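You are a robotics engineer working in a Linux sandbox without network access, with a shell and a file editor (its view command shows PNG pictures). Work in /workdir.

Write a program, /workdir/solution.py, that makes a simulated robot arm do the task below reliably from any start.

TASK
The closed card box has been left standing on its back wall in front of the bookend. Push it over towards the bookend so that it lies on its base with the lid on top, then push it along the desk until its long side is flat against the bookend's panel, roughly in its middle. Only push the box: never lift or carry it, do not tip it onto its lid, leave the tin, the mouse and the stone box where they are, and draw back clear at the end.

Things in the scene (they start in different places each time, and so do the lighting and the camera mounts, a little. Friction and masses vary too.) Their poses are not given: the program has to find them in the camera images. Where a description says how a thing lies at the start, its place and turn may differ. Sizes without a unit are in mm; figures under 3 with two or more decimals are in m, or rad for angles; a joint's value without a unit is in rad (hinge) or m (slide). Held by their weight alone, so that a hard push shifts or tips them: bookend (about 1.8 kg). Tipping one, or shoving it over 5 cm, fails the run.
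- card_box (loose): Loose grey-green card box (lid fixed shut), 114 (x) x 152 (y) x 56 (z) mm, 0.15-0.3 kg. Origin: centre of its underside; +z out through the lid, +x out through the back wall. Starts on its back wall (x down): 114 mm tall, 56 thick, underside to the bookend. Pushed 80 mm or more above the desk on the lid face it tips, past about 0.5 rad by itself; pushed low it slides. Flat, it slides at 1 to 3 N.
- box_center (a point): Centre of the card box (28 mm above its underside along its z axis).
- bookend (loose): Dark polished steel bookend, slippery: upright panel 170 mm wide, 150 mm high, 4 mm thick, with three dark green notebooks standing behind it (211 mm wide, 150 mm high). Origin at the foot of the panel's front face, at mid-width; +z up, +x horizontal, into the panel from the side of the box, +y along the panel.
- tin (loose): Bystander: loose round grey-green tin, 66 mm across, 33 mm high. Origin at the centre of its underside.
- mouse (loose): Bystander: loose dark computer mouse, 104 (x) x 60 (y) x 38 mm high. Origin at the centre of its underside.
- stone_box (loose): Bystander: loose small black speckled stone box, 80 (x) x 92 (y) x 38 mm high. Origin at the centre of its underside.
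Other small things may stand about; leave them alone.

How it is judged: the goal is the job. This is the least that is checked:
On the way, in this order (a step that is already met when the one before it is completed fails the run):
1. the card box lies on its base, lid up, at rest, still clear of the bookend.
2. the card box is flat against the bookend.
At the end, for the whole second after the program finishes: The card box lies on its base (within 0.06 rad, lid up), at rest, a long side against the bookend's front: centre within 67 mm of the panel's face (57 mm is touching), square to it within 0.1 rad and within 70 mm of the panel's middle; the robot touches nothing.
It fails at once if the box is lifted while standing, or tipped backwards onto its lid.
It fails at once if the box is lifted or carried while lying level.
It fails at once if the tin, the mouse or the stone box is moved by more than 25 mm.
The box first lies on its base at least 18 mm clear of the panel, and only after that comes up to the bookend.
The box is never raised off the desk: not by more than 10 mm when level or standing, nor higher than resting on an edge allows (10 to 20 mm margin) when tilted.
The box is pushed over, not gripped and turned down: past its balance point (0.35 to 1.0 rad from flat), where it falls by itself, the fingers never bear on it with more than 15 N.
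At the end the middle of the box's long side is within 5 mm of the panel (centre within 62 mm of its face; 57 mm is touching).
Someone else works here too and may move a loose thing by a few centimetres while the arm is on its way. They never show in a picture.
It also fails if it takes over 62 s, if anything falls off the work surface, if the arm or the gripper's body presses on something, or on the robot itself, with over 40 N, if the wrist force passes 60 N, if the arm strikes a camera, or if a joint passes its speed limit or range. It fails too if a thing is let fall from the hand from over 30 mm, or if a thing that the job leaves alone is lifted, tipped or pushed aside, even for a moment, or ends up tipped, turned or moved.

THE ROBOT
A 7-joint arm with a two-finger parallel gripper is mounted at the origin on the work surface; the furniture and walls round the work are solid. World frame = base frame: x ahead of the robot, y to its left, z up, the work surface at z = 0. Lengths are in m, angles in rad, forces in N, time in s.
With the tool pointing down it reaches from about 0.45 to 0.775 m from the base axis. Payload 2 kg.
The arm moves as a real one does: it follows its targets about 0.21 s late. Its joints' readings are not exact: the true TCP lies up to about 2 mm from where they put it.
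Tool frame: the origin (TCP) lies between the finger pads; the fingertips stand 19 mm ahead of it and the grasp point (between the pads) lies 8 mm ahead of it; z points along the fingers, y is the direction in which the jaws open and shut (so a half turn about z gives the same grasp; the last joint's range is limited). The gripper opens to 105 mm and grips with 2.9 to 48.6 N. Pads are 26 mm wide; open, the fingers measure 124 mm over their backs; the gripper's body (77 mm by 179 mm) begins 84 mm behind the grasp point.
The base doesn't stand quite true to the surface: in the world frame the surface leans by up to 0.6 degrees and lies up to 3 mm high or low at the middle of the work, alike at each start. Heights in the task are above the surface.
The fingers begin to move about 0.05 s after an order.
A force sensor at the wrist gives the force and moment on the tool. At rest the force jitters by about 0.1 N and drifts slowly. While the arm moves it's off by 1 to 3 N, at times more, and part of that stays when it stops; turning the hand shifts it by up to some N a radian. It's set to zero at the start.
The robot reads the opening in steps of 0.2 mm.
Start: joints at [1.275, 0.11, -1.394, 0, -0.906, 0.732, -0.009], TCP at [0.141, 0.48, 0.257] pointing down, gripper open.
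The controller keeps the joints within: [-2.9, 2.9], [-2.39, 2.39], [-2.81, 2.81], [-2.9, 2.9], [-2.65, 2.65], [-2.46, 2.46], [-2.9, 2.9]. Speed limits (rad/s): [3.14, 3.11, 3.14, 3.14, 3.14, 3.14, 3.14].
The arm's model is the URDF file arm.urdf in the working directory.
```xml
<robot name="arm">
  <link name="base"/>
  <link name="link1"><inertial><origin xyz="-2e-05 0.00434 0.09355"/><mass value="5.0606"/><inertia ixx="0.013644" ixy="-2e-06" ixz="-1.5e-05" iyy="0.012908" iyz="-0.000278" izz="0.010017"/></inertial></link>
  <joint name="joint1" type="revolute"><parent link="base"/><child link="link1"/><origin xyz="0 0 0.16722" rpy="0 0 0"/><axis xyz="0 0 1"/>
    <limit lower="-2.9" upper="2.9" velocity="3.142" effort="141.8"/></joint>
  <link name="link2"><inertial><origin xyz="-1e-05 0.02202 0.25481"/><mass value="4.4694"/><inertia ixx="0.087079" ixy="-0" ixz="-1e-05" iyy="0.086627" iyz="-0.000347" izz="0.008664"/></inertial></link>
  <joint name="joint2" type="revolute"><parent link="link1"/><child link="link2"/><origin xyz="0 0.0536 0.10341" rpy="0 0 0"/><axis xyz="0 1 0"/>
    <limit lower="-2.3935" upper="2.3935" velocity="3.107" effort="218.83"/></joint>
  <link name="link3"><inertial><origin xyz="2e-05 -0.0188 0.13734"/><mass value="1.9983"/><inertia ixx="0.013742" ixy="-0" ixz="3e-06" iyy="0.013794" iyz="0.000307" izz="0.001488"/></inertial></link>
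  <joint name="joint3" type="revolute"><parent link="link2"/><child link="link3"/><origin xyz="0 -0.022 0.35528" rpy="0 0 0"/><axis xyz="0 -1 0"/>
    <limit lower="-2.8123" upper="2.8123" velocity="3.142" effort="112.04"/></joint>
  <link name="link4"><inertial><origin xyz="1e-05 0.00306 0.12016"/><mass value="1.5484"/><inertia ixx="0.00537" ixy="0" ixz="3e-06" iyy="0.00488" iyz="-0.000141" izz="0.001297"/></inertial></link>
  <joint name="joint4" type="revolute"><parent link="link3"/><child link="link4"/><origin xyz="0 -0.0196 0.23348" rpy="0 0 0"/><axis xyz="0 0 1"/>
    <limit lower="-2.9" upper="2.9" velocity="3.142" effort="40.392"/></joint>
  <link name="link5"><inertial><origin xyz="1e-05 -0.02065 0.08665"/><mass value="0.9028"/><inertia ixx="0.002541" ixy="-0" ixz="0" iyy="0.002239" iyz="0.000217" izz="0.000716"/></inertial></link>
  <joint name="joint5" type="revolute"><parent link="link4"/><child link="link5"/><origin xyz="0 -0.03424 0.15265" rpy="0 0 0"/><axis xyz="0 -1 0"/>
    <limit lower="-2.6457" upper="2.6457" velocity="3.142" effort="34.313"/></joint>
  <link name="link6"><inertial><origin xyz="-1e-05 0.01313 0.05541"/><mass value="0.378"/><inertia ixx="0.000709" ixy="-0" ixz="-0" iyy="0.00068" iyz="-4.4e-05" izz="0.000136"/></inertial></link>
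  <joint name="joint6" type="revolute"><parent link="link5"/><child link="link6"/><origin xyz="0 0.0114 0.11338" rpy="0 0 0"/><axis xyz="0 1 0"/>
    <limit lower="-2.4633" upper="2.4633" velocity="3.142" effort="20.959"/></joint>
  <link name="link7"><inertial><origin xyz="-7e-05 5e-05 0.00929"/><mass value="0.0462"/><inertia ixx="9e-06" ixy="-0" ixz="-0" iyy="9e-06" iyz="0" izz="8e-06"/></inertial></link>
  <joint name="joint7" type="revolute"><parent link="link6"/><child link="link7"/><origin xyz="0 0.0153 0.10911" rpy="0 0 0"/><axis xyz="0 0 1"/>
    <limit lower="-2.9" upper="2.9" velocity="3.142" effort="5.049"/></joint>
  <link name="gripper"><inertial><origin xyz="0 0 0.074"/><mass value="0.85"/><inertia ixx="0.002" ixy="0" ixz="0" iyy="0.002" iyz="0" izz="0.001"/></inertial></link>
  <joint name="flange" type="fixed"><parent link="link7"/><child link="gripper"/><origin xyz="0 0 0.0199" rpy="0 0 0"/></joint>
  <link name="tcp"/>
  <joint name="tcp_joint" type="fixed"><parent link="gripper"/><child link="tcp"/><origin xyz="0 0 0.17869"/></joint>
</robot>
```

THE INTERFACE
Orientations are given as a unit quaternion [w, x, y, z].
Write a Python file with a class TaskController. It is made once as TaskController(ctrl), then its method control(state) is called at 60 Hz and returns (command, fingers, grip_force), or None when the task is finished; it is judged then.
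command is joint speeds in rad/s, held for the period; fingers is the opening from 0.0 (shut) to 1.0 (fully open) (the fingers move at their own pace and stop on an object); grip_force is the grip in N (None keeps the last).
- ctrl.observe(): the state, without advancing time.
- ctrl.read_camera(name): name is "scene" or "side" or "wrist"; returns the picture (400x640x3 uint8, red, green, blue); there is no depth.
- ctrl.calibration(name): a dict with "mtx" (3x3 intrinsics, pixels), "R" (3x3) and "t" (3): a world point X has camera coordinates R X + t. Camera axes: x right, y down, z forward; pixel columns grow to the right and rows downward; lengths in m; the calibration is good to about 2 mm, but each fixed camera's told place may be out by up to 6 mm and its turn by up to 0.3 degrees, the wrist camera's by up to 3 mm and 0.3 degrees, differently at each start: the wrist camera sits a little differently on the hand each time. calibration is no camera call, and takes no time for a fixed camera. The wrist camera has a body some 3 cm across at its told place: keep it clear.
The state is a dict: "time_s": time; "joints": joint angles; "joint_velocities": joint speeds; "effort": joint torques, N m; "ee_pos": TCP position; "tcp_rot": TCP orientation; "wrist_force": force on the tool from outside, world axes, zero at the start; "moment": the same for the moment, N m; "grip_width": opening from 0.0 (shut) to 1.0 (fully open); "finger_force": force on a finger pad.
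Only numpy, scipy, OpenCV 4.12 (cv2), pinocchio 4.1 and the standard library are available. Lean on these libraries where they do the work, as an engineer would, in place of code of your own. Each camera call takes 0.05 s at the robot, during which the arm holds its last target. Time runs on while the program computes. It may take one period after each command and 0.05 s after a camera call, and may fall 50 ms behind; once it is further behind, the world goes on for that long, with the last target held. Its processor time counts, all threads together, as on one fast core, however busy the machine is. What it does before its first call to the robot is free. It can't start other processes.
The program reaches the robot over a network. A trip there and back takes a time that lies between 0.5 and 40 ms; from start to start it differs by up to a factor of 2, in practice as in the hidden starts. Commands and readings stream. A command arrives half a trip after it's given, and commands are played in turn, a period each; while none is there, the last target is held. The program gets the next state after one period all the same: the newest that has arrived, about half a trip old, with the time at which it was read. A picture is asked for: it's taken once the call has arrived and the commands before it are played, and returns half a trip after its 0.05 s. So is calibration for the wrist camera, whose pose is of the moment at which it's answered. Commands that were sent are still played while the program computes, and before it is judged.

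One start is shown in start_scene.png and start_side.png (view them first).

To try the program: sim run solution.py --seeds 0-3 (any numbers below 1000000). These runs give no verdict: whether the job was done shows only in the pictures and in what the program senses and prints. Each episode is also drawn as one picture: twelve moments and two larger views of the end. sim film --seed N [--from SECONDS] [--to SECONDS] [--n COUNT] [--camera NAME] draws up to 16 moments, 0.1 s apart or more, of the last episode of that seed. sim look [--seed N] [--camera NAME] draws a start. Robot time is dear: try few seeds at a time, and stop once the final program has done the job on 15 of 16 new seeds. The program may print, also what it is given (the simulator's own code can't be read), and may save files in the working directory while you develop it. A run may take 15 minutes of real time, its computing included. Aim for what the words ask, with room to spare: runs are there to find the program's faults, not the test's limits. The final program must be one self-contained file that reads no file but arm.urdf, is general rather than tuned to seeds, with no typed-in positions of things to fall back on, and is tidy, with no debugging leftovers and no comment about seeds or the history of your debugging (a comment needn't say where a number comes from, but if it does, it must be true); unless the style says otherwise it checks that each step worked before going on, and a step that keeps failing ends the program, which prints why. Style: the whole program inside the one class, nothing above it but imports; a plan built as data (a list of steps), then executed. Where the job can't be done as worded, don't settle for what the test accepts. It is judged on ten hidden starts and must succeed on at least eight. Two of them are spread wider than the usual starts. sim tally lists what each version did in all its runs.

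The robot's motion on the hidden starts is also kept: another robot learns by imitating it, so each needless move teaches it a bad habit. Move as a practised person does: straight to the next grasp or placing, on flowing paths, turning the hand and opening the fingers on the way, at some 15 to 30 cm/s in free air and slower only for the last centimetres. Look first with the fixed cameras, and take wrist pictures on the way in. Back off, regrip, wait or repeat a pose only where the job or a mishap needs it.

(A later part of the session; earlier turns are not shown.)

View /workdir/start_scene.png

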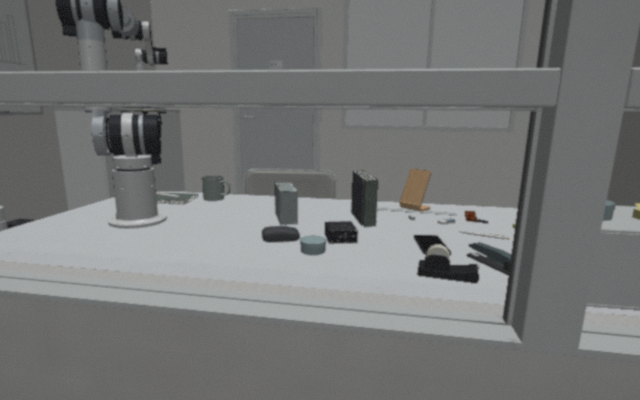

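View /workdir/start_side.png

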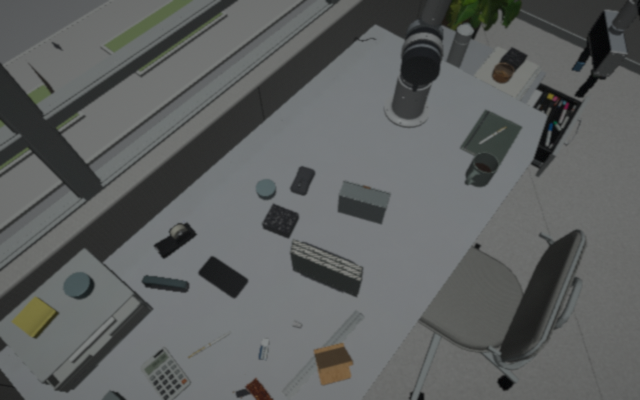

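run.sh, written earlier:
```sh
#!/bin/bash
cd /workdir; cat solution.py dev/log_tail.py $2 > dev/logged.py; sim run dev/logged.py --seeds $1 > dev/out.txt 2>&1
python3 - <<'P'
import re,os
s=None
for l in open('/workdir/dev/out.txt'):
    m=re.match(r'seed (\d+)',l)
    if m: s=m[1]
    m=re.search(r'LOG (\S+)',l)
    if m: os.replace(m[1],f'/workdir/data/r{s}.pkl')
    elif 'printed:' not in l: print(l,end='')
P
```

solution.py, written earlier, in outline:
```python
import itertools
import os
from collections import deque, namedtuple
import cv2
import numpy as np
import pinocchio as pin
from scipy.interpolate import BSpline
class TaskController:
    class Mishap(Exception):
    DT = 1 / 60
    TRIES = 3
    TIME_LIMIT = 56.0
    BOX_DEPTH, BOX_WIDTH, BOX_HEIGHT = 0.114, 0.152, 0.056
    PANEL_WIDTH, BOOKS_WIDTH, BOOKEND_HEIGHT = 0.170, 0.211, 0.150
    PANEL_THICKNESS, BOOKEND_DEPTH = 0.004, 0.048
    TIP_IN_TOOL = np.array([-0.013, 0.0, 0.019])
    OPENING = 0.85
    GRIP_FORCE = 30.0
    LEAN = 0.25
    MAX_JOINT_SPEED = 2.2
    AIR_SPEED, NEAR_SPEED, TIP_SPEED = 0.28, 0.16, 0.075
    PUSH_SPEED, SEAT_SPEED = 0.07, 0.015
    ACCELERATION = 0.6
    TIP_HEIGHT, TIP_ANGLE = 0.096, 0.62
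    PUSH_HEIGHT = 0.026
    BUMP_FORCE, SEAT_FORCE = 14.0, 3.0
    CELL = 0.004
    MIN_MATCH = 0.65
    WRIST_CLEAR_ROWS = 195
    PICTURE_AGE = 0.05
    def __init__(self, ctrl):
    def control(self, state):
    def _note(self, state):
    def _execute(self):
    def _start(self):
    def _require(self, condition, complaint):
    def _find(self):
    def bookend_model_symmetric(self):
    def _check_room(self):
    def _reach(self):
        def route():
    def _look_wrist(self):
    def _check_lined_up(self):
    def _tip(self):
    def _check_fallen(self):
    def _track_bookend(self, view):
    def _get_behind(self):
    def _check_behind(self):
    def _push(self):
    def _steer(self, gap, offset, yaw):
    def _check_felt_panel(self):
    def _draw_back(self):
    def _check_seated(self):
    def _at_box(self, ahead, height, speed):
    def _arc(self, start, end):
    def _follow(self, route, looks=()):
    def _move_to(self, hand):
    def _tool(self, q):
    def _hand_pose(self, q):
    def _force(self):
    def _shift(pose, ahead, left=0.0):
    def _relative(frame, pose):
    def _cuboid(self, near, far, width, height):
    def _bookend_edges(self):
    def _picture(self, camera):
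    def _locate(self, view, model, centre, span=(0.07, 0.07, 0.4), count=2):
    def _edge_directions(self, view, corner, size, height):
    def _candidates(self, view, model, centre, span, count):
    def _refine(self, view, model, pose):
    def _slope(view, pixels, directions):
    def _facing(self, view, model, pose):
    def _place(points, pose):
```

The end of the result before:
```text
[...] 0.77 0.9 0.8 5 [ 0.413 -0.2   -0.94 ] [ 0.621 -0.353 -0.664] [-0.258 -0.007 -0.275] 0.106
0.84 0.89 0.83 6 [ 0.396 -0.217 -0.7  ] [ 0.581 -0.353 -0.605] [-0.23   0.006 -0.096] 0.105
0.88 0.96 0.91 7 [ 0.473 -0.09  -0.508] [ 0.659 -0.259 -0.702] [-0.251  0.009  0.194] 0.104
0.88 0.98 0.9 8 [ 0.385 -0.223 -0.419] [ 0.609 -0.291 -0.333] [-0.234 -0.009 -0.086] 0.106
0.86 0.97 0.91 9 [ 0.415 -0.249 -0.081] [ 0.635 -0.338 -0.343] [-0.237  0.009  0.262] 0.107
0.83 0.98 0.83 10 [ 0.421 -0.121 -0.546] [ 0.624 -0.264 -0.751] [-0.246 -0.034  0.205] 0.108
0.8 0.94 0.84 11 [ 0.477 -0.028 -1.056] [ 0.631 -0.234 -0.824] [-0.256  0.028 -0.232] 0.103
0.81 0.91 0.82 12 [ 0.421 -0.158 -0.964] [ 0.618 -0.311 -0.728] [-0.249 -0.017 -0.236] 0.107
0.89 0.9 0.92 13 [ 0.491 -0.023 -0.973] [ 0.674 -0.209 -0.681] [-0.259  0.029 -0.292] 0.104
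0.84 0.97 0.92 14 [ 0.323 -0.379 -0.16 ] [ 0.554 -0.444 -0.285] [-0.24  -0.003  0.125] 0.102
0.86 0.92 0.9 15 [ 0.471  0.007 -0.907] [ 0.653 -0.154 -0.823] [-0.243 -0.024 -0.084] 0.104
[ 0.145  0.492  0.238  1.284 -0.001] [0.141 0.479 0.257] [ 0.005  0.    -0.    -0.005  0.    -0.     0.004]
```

```bash
cd /workdir; time dev/run.sh 1; ls pics
```

```text
seed 1: ran (12.14 s, 0.17 s of it while the program computed)
  peaks (forces smoothed over 0.04 s; joint_speed as a share of its limit): {'wrist_N': 10.46, 'joint_speed': 0.23}
    0.6060014367103577 [-5.94517535e-02  4.81183720e-05  5.75831247e-02] [-5.51317689e-02 -4.23648820e-05  5.30163584e-03]
    Done: the box lies lid up against the bookend.
seed 1 drawn, picture: /workdir/pics/film_17_1.png
1 run
film_17_1.png
fit.png
look_1.png
look_2.png
m_scene.png
m_side.png
t.png
z.png

real	0m11.546s
user	0m0.048s
sys	0m0.005s
```

View /workdir/pics/film_17_1.png

```bash
cd /workdir; cat > dev/show.py <<'E'
import sys,pickle,numpy as np,cv2
sys.path.insert(0,'/workdir')
from solution import TaskController as T
np.set_printoptions(precision=4,suppress=True,linewidth=150)
c=T(None);L=pickle.load(open(f'data/r{sys.argv[1]}.pkl','rb'))
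ims=[]
for i,p in enumerate(L['pics']):
    im=cv2.convertScaleAbs(p['img'][...,::-1],alpha=1.3);k,off=1,np.zeros(2)
    if p['cam']=='side':
        f=[f for f in L['fits'] if f['name']=='bookend'][0];u=p['P']@np.r_[c._shift(f['pose'],-.1)[:2],.07,1];off=(u[:2]/u[2]-[107,67]).astype(int);k=3
        im=cv2.resize(im[off[1]:off[1]+134,off[0]:off[0]+214],None,fx=3,fy=3,interpolation=cv2.INTER_CUBIC)[:400,:640].copy()
    v=T.View(p['img'],p['P'],p['eye'],400)
    for f in L['fits']:
        if f['pic']==i:
            print(i,p['cam'],'%.3f %.3f'%(p['t0'],p['t']),L['ticks'][min(p['tick'],len(L['ticks'])-1)]['step'],f['name'],f['pose'],'%.2f %.0fms'%(f['match'],f['ms']))
            m=T.Model(*f['model'])
            for u in c._project(v,m.points[c._facing(v,m,f['pose'])],f['pose']): cv2.circle(im,tuple(((u-off+.5)*k-.5).round().astype(int).tolist()),1,(0,0,255),-1)
    cv2.putText(im,'%d t=%.2f'%(i,p['t']),(5,20),0,.6,(0,255,255),2);ims.append(im)
while len(ims)%3: ims.append(0*ims[0])
cv2.imwrite('pics/show.png',np.vstack([np.hstack(ims[i:i+3]) for i in range(0,len(ims),3)]))
K=L['ticks'];t=np.array([k['st']['time_s'] for k in K]);H=np.array([c._hand_pose(k['st']['joints']) for k in K]);Hc=np.array([k['hand'] for k in K]);F=np.array([k['st']['wrist_force'] for k in K])
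f=np.c_[np.cos(H[:,3]),np.sin(H[:,3])]
V=np.array([np.linalg.norm((c._hand_pose(k['st']['joints']+1e-3*k['st']['joint_velocities'])-h)[:3])*1e3 for k,h in zip(K,H)])
def plot(series,lo,hi,name):
    im=np.full((240,1800,3),255,'u1')
    for x in range(int(t[-1])+1): cv2.line(im,(int(x/t[-1]*1799),0),(int(x/t[-1]*1799),240),(220,)*3)
    for y in np.linspace(lo,hi,7): yy=int((hi-y)/(hi-lo)*239);cv2.line(im,(0,yy),(1800,yy),(220,)*3);cv2.putText(im,'%.3g'%y,(0,yy),0,.4,(0,0,0))
    for s,col in zip(series,[(0,0,255),(0,150,0),(255,0,0),(0,0,0)]): cv2.polylines(im,[np.c_[t/t[-1]*1799,(hi-s)/(hi-lo)*239].astype('i4')],False,col)
    cv2.putText(im,name,(60,15),0,.5,(0,0,0));return im
cv2.imwrite('pics/plot.png',np.vstack([plot([V,np.r_[0,np.linalg.norm(np.diff(Hc[:,:3],axis=0),axis=1)*60]],0,.36,'speed'),plot([-(F[:,:2]*f).sum(1),F[:,0]*f[:,1]-F[:,1]*f[:,0],F[:,2]],-6,12,'force'),plot([H[:,2],Hc[:,2]],0,.24,'z'),plot([H[:,3]-H[-1,3],Hc[:,3]-H[-1,3]],-.6,.6,'yaw')]))
if len(sys.argv)>2:
    for k,h,ff,FF in zip(K,H,f,F):
        if float(sys.argv[2])<k['st']['time_s']<float(sys.argv[3]): print('%.3f'%k['st']['time_s'],k['step'],c._relative(k['bookend'],k['hand'][[0,1,3]]),c._relative(k['bookend'],h[[0,1,3]]),'%.2f'%-(FF[:2]@ff))
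print('rest err',K[-1]['st']['joints']-K[-1]['q'], K[-1]['q'])
E
python3 dev/show.py 1
```

View /workdir/pics/show.png

View /workdir/pics/plot.png

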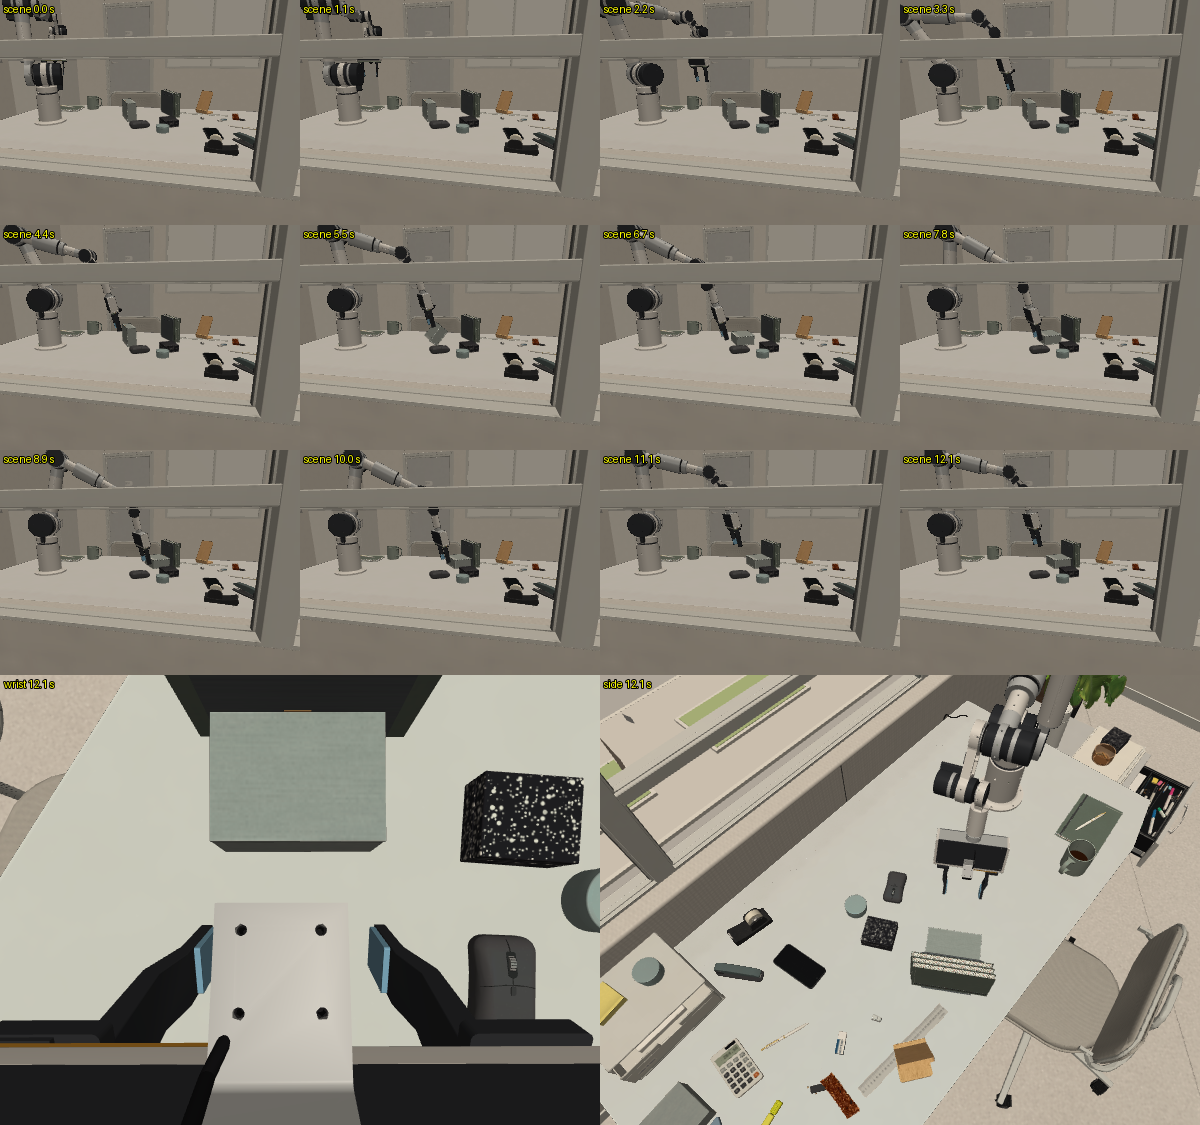

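```text
0 side 0.000 0.075 _find bookend [ 0.6798 -0.2615 -0.2332] 0.89 60ms
0 side 0.000 0.075 _find stand [ 0.4106 -0.2058 -0.2875] 0.96 44ms
0 side 0.000 0.075 _find bookend [ 0.6565 -0.2558 -0.2335] 0.91 4ms
1 wrist 2.800 2.867 _reach stand [ 0.4072 -0.2002 -0.2729] 0.91 4ms
2 wrist 3.267 3.333 _reach stand [ 0.4071 -0.2003 -0.272 ] 0.88 4ms
3 wrist 3.733 3.800 _reach stand [ 0.4071 -0.1982 -0.2778] 0.89 6ms
4 wrist 5.850 5.917 _get_behind flat [ 0.4867 -0.2232 -0.2758] 0.91 2ms
5 side 5.917 5.983 _get_behind flat [ 0.4894 -0.2292 -0.2875] 0.96 8ms
5 side 5.917 5.983 _get_behind bookend [ 0.6565 -0.2558 -0.2348] 0.91 4ms
6 wrist 6.483 6.550 _get_behind flat [ 0.4877 -0.2233 -0.2858] 0.80 4ms
7 side 7.950 8.017 _push bookend [ 0.6562 -0.2557 -0.2323] 0.74 7ms
8 wrist 8.017 8.083 _push flat [ 0.5465 -0.2287 -0.2222] 0.89 4ms
9 wrist 10.650 10.717  flat [ 0.5998 -0.2377 -0.2166] 0.96 4ms
10 side 10.717 10.783  flat [ 0.5984 -0.2427 -0.176 ] 0.61 4ms
10 side 10.717 10.783  bookend [ 0.6564 -0.2558 -0.2336] 0.90 4ms
rest err [ 0.0046  0.0072 -0.0027  0.001   0.0049 -0.0067  0.0007] [-0.4774 -0.0361 -1.8257  0.0702 -0.6719  0.4388 -0.2803]
```

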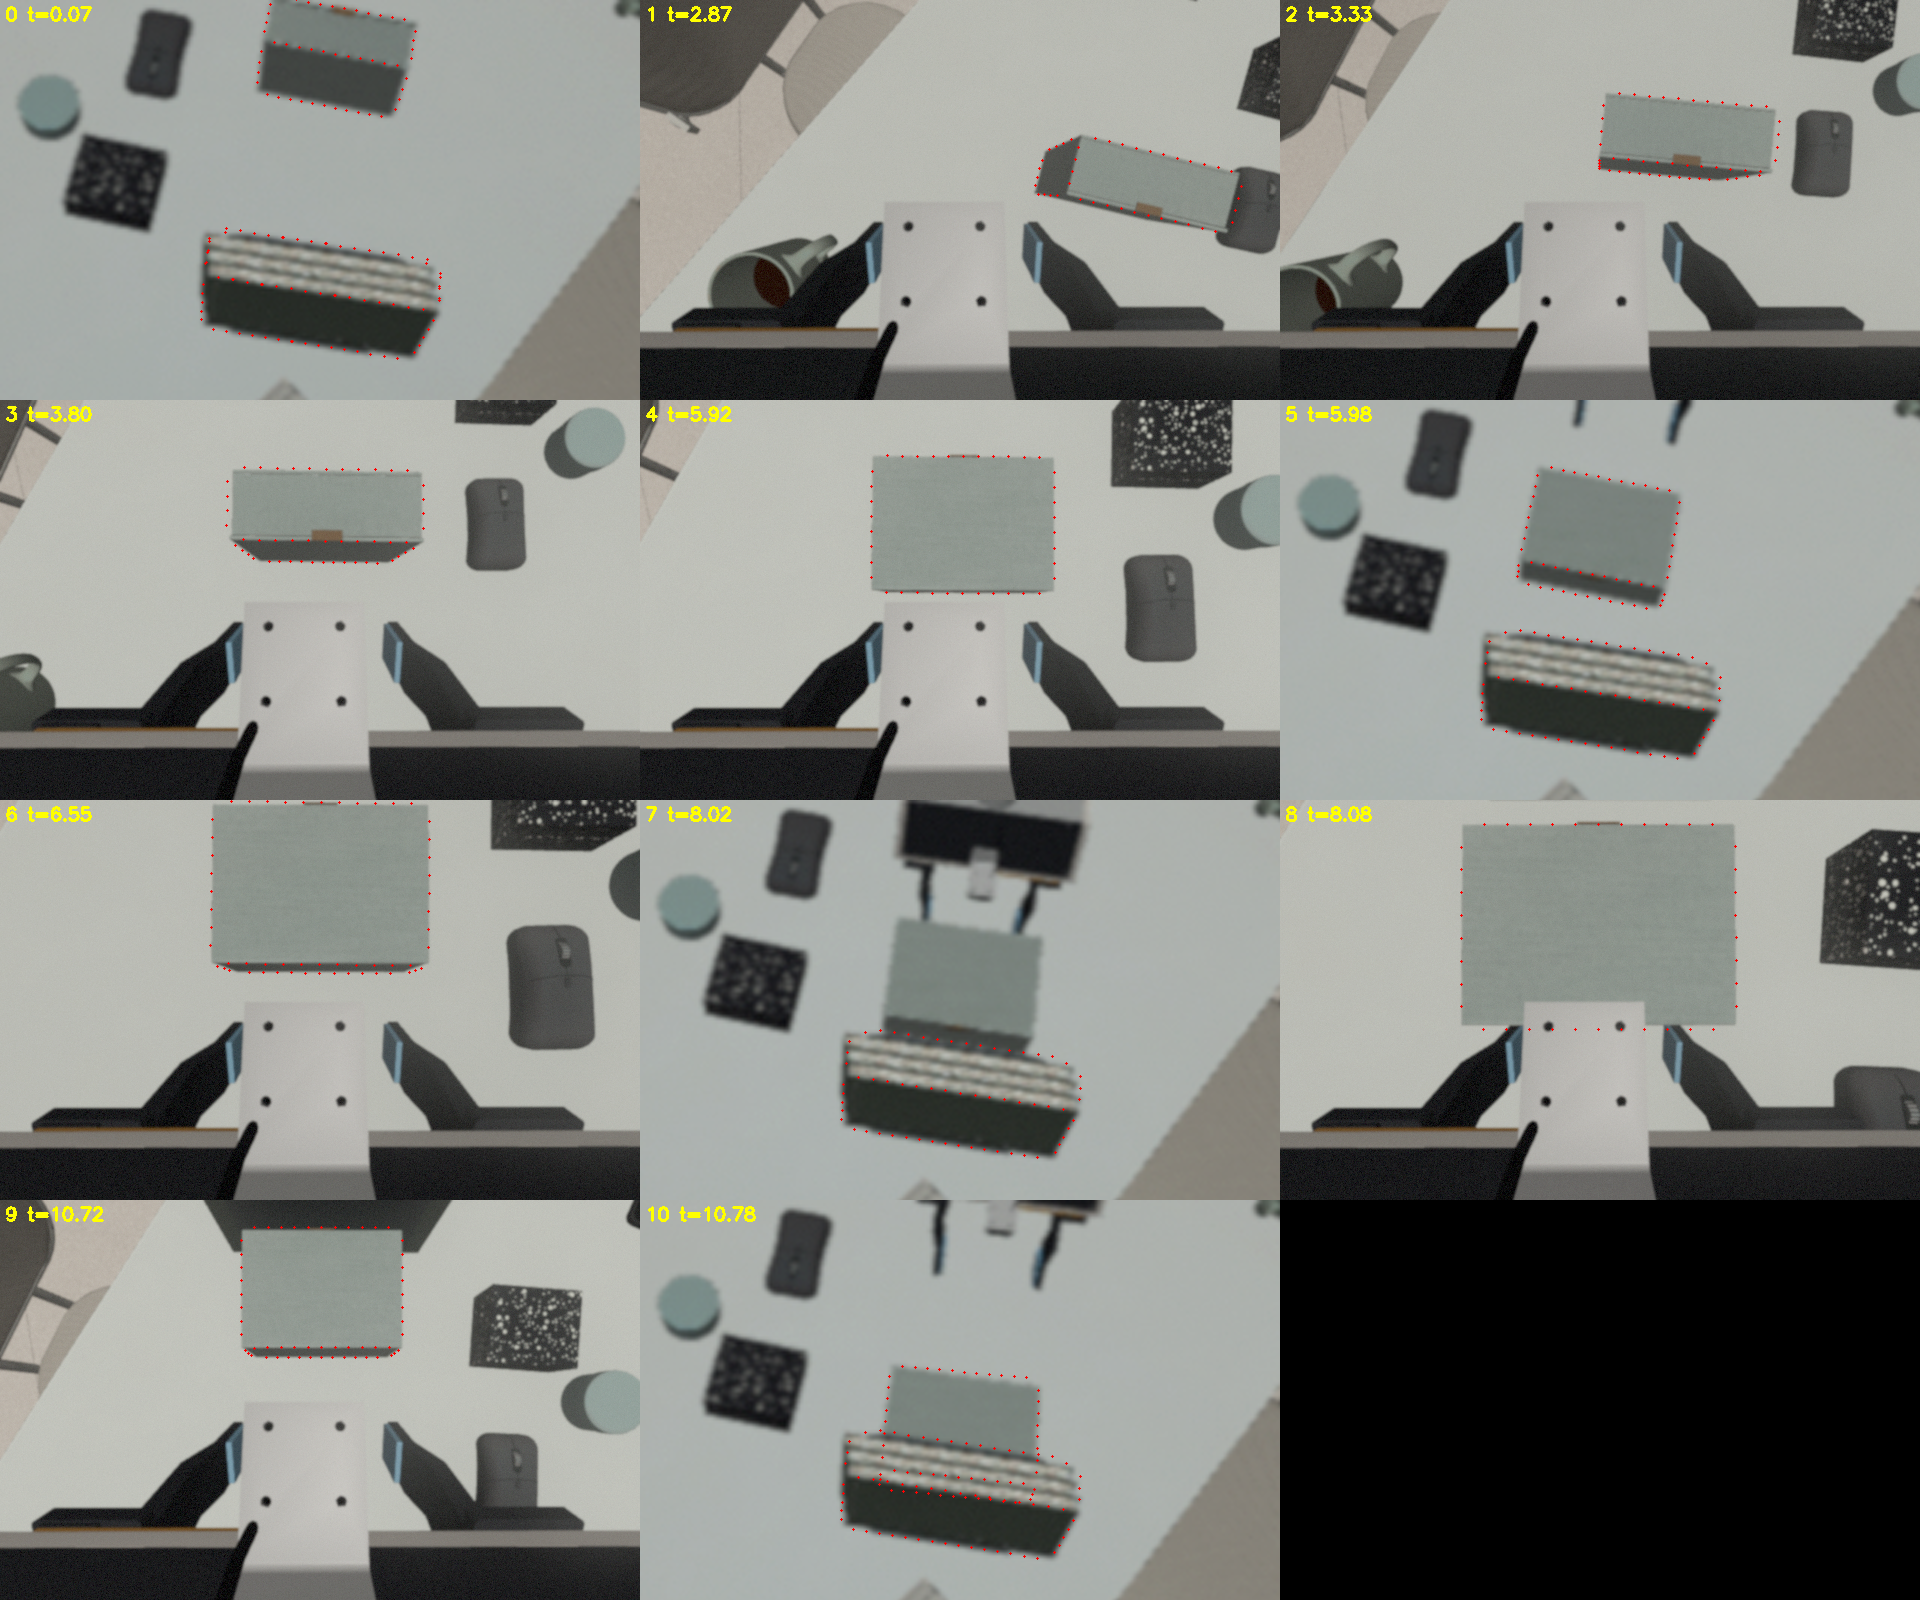

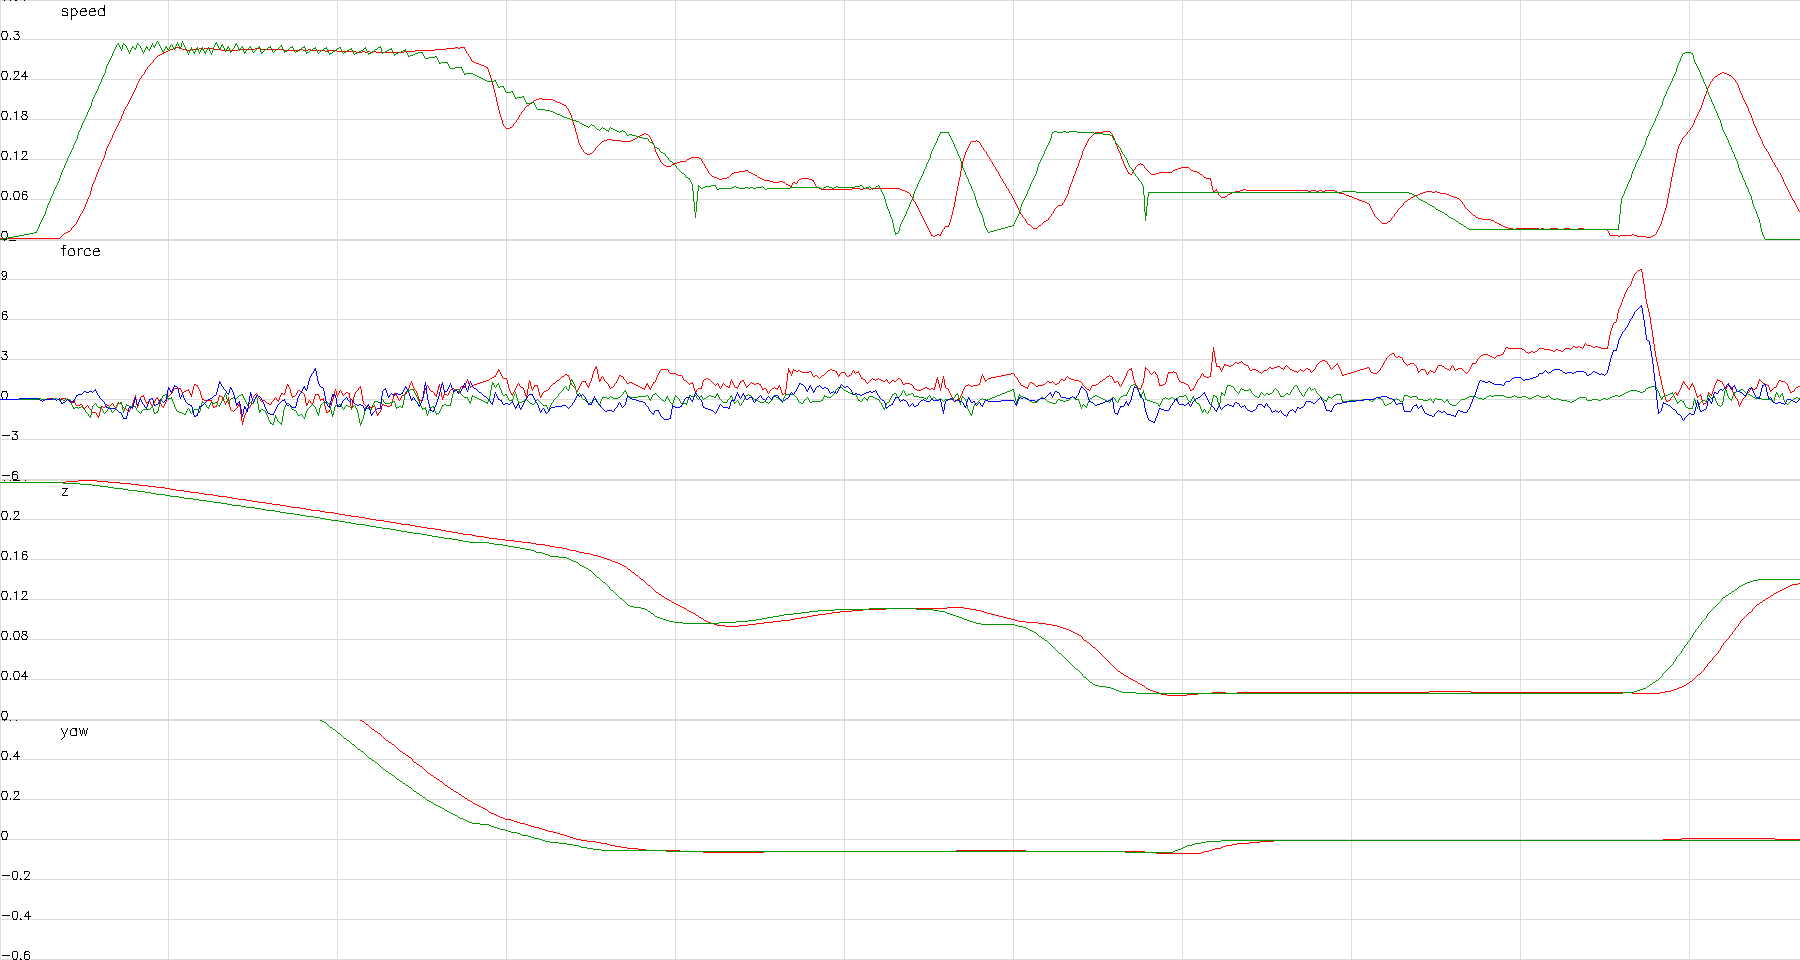

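```bash
cd /workdir; python3 dev/show.py 1 6.7 7.3 | tail -38;python3 dev/show.py 1 9.35 9.9 | tail -35; python3 dev/show.py 1 4.3 4.8 | tail -32
cat > dev/age.py <<'E'
import sys,pickle,numpy as np,cv2,pinocchio as pin
sys.path.insert(0,'/workdir')
from solution import TaskController as T
np.set_printoptions(precision=4,suppress=True,linewidth=150)
c=T(None)
for s in sys.argv[1:]:
  L=pickle.load(open(f'data/r{s}.pkl','rb'));K,M=L['mount']
  for age in (0.03,.04,.05,.06):
    out=[]
    for f in L['fits']:
        p=L['pics'][f['pic']]
        if p['cam']!='wrist' or f['name']!='stand': continue
        h=p['hist'];q=np.array([np.interp(p['t']-age,h[:,0],j) for j in h.T[1:8]]);E=(M@c._tool(q).inverse().homogeneous)[:3]
        v=T.View(cv2.GaussianBlur(p['img'][:195].astype('f4'),(0,0),1.2),K@E,-E[:,:3].T@E[:,3],195)
        out.append(c._locate(v,c.standing_model,f['pose'])[0])
    print(s,age,*out)
E
python3 dev/age.py 1
```

```text
10 side 10.717 10.783  flat [ 0.5984 -0.2427 -0.176 ] 0.61 4ms
10 side 10.717 10.783  bookend [ 0.6564 -0.2558 -0.2336] 0.90 4ms
6.717 _get_behind [-0.2376 -0.0068 -0.0595] [-0.2595 -0.0067 -0.0548] 1.28
6.733 _get_behind [-0.2361 -0.0069 -0.0599] [-0.2588 -0.007  -0.0552] 0.88
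6.750 _get_behind [-0.2346 -0.0069 -0.0603] [-0.2583 -0.0073 -0.0558] 0.71
6.767 _get_behind [-0.2333 -0.007  -0.0607] [-0.2579 -0.0075 -0.0571] 1.35
6.783 _get_behind [-0.2328 -0.007  -0.061 ] [-0.2574 -0.0076 -0.0584] 2.39
6.800 _push [-0.2317 -0.007  -0.061 ] [-0.2568 -0.0076 -0.0597] 2.16
6.817 _push [-0.2305 -0.0071 -0.061 ] [-0.256  -0.0076 -0.0608] 1.87
6.833 _push [-0.2293 -0.0072 -0.061 ] [-0.255  -0.0076 -0.0618] 2.08
6.850 _push [-0.2282 -0.0073 -0.061 ] [-0.2537 -0.0076 -0.0627] 1.82
6.867 _push [-0.227  -0.0073 -0.061 ] [-0.2523 -0.0077 -0.0635] 1.08
6.883 _push [-0.2258 -0.0074 -0.061 ] [-0.2507 -0.0077 -0.0643] 1.04
6.900 _push [-0.2247 -0.0075 -0.061 ] [-0.2492 -0.0077 -0.065 ] 1.16
6.917 _push [-0.2235 -0.0075 -0.061 ] [-0.2476 -0.0077 -0.0657] 2.03
6.933 _push [-0.2223 -0.0077 -0.0582] [-0.2459 -0.0077 -0.0663] 2.00
6.950 _push [-0.2212 -0.0079 -0.0538] [-0.2442 -0.0076 -0.0668] 2.13
6.967 _push [-0.22   -0.0081 -0.0485] [-0.2425 -0.0076 -0.0671] 1.95
6.983 _push [-0.2189 -0.0083 -0.0429] [-0.2408 -0.0075 -0.0673] 1.33
7.000 _push [-0.2178 -0.0085 -0.0373] [-0.239  -0.0075 -0.0674] 1.29
7.017 _push [-0.2166 -0.0087 -0.0321] [-0.2372 -0.0074 -0.0674] 1.20
7.033 _push [-0.2155 -0.0088 -0.0272] [-0.2355 -0.0074 -0.067 ] 1.03
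7.050 _push [-0.2143 -0.009  -0.0228] [-0.2337 -0.0073 -0.0662] 0.67
7.067 _push [-0.2131 -0.009  -0.0189] [-0.232  -0.0074 -0.0652] 0.75
7.083 _push [-0.212  -0.0091 -0.0155] [-0.2303 -0.0074 -0.0643] 1.29
7.100 _push [-0.2108 -0.0091 -0.0126] [-0.2287 -0.0076 -0.0629] 1.60
7.117 _push [-0.2097 -0.0091 -0.0102] [-0.2271 -0.0078 -0.06  ] 1.95
7.133 _push [-0.2085 -0.0091 -0.0081] [-0.2255 -0.008  -0.0567] 1.72
7.150 _push [-0.2074 -0.009  -0.0064] [-0.2241 -0.0084 -0.0531] 1.64
7.167 _push [-0.2062 -0.009  -0.005 ] [-0.2226 -0.0087 -0.0494] 1.69
7.183 _push [-0.205  -0.0089 -0.0039] [-0.2213 -0.0091 -0.0459] 3.88
7.200 _push [-0.2039 -0.0088 -0.003 ] [-0.2201 -0.0094 -0.0419] 2.49
7.217 _push [-0.2027 -0.0087 -0.0023] [-0.219  -0.0097 -0.0375] 2.50
7.233 _push [-0.2016 -0.0086 -0.0017] [-0.2179 -0.0099 -0.0336] 2.12
7.250 _push [-0.2004 -0.0085 -0.0012] [-0.2169 -0.0102 -0.0299] 2.64
7.267 _push [-0.1993 -0.0084 -0.0009] [-0.2158 -0.0103 -0.0265] 2.52
7.283 _push [-0.1981 -0.0083 -0.0006] [-0.2147 -0.0104 -0.0236] 2.49
rest err [ 0.0046  0.0072 -0.0027  0.001   0.0049 -0.0067  0.0007] [-0.4774 -0.0361 -1.8257  0.0702 -0.6719  0.4388 -0.2803]
10 side 10.717 10.783  flat [ 0.5984 -0.2427 -0.176 ] 0.61 4ms
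10 side 10.717 10.783  bookend [ 0.6564 -0.2558 -0.2336] 0.90 4ms
9.367 _push [-0.1087 -0.0008 -0.    ] [-0.1117 -0.001  -0.    ] 3.84
9.383 _push [-0.1084 -0.0008 -0.    ] [-0.1114 -0.001  -0.    ] 4.20
9.400 _push [-0.1082 -0.0008 -0.    ] [-0.1112 -0.001  -0.    ] 4.02
9.417 _push [-0.1079 -0.0008 -0.    ] [-0.1109 -0.001  -0.    ] 4.02
9.433 _push [-0.1077 -0.0008 -0.    ] [-0.1107 -0.001  -0.    ] 3.91
9.450 _push [-0.1074 -0.0008 -0.    ] [-0.1104 -0.001  -0.    ] 4.01
9.467 _push [-0.1072 -0.0008 -0.    ] [-0.1102 -0.001  -0.    ] 3.87
9.483 _push [-0.1069 -0.0008 -0.    ] [-0.1099 -0.001  -0.    ] 3.86
9.500 _push [-0.1067 -0.0008 -0.    ] [-0.1097 -0.001  -0.    ] 3.82
9.517 _push [-0.1064 -0.0008 -0.    ] [-0.1094 -0.001   0.    ] 3.86
9.533 _push [-0.1062 -0.0008 -0.    ] [-0.1092 -0.001   0.    ] 5.01
9.550 _push [-0.1059 -0.0008 -0.    ] [-0.1092 -0.0009  0.    ] 5.69
9.567 _push [-0.1057 -0.0008 -0.    ] [-0.1092 -0.0009  0.0001] 5.83
9.583 _push [-0.1054 -0.0008 -0.    ] [-0.1092 -0.0009  0.0001] 6.67
9.600 _draw_back [-0.1064 -0.0008 -0.    ] [-0.1091 -0.0009  0.0002] 7.25
9.617 _draw_back [-0.1076 -0.0008 -0.    ] [-0.1091 -0.0009  0.0002] 7.80
9.633 _draw_back [-0.1089 -0.0008 -0.    ] [-0.1091 -0.0009  0.0002] 8.32
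9.650 _draw_back [-0.1104 -0.0008 -0.    ] [-0.1091 -0.0009  0.0002] 8.59
9.667 _draw_back [-0.112  -0.0008 -0.    ] [-0.1091 -0.0008  0.0002] 9.04
9.683 _draw_back [-0.1137 -0.0008 -0.    ] [-0.1091 -0.0008  0.0002] 9.50
9.700 _draw_back [-0.1156 -0.0008 -0.    ] [-0.109  -0.0008  0.0003] 9.70
9.717 _draw_back [-0.1175 -0.0008 -0.    ] [-0.109  -0.0008  0.0003] 9.75
9.733 _draw_back [-0.1195 -0.0008 -0.    ] [-0.1091 -0.0008  0.0003] 8.50
9.750 _draw_back [-0.1215 -0.0008 -0.    ] [-0.1091 -0.0008  0.0003] 7.26
9.767 _draw_back [-0.1236 -0.0008 -0.    ] [-0.1091 -0.0008  0.0003] 6.43
9.783 _draw_back [-0.1257 -0.0008 -0.    ] [-0.1092 -0.0008  0.0003] 4.96
9.800 _draw_back [-0.1279 -0.0008 -0.    ] [-0.1092 -0.0007  0.0003] 3.39
9.817 _draw_back [-0.13   -0.0008 -0.    ] [-0.1093 -0.0007  0.0003] 2.34
9.833 _draw_back [-0.1322 -0.0008 -0.    ] [-0.1094 -0.0007  0.0003] 1.28
9.850 _draw_back [-0.1343 -0.0008 -0.    ] [-0.1095 -0.0006  0.0005] 0.56
9.867 _draw_back [-0.1364 -0.0008 -0.    ] [-0.1099 -0.0006  0.0013] -0.18
9.883 _draw_back [-0.1386 -0.0008 -0.    ] [-0.1106 -0.0004  0.002 ] -0.12
rest err [ 0.0046  0.0072 -0.0027  0.001   0.0049 -0.0067  0.0007] [-0.4774 -0.0361 -1.8257  0.0702 -0.6719  0.4388 -0.2803]
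10 side 10.717 10.783  flat [ 0.5984 -0.2427 -0.176 ] 0.61 4ms
10 side 10.717 10.783  bookend [ 0.6564 -0.2558 -0.2336] 0.90 4ms
4.317 _tip [-0.2884 -0.0002 -0.0441] [-0.3115  0.0013 -0.0494] 0.87
4.333 _tip [-0.2872 -0.0003 -0.0442] [-0.3099  0.0014 -0.0496] 1.52
4.350 _tip [-0.2859 -0.0003 -0.0442] [-0.3083  0.0014 -0.0497] 0.99
4.367 _tip [-0.2846 -0.0004 -0.0442] [-0.3066  0.0013 -0.0496] 0.82
4.383 _tip [-0.2834 -0.0004 -0.0442] [-0.305   0.0012 -0.0494] 1.35
4.400 _tip [-0.2821 -0.0005 -0.0442] [-0.3033  0.0009 -0.0491] 1.43
4.417 _tip [-0.2809 -0.0005 -0.0442] [-0.3017  0.0007 -0.0489] 0.93
4.433 _tip [-0.2796 -0.0006 -0.0442] [-0.3     0.0005 -0.0485] 1.07
4.450 _tip [-0.2784 -0.0006 -0.0443] [-0.2984  0.0004 -0.0482] 1.26
4.467 _tip [-0.2772 -0.0007 -0.0443] [-0.2968  0.0002 -0.0479] 1.09
4.483 _tip [-0.276  -0.0007 -0.0443] [-0.2953  0.0001 -0.0477] 1.19
4.500 _tip [-0.2747 -0.0008 -0.0443] [-0.2937 -0.     -0.0474] 1.09
4.517 _tip [-0.2735 -0.0008 -0.0443] [-0.2923 -0.0001 -0.0471] 0.77
4.533 _tip [-0.2724 -0.0009 -0.0443] [-0.2908 -0.0001 -0.0469] 0.84
4.550 _tip [-0.2712 -0.0009 -0.0443] [-0.2894 -0.0002 -0.0466] 0.47
4.567 _tip [-0.2701 -0.001  -0.0443] [-0.288  -0.0003 -0.0464] 0.71
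4.583 _tip [-0.2689 -0.001  -0.0443] [-0.2866 -0.0003 -0.0462] 0.87
4.600 _tip [-0.2677 -0.0011 -0.0443] [-0.2852 -0.0004 -0.046 ] 0.72
4.617 _tip [-0.2665 -0.0011 -0.0443] [-0.2838 -0.0004 -0.0458] 1.02
4.633 _tip [-0.2653 -0.0012 -0.0443] [-0.2824 -0.0005 -0.0457] 0.39
4.650 _tip [-0.2641 -0.0013 -0.0443] [-0.2811 -0.0006 -0.0455] 0.46
4.667 _tip [-0.2629 -0.0013 -0.0443] [-0.2799 -0.0006 -0.0453] 2.34
4.683 _tip [-0.2617 -0.0014 -0.0443] [-0.2786 -0.0007 -0.0452] 1.83
4.700 _tip [-0.2605 -0.0014 -0.0443] [-0.2773 -0.0008 -0.0451] 2.23
4.717 _tip [-0.2593 -0.0015 -0.0443] [-0.2759 -0.0008 -0.045 ] 2.07
4.733 _tip [-0.258  -0.0015 -0.0443] [-0.2746 -0.0009 -0.045 ] 2.19
4.750 _tip [-0.2568 -0.0016 -0.0443] [-0.2732 -0.001  -0.0449] 2.04
4.767 _tip [-0.2556 -0.0016 -0.0443] [-0.2718 -0.0011 -0.0449] 2.02
4.783 _tip [-0.2543 -0.0017 -0.0443] [-0.2703 -0.0012 -0.0449] 2.04
rest err [ 0.0046  0.0072 -0.0027  0.001   0.0049 -0.0067  0.0007] [-0.4774 -0.0361 -1.8257  0.0702 -0.6719  0.4388 -0.2803]
1 0.03 [ 0.4042 -0.2053 -0.2826] [ 0.4047 -0.2042 -0.277 ] [ 0.4055 -0.2035 -0.2728]
1 0.04 [ 0.4057 -0.2027 -0.2777] [ 0.4059 -0.2022 -0.2742] [ 0.4062 -0.2014 -0.2738]
1 0.05 [ 0.4072 -0.2002 -0.2718] [ 0.4071 -0.2003 -0.2724] [ 0.4066 -0.2002 -0.2739]
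1 0.06 [ 0.4087 -0.1977 -0.269 ] [ 0.4083 -0.1984 -0.2706] [ 0.4068 -0.1993 -0.2735]
```

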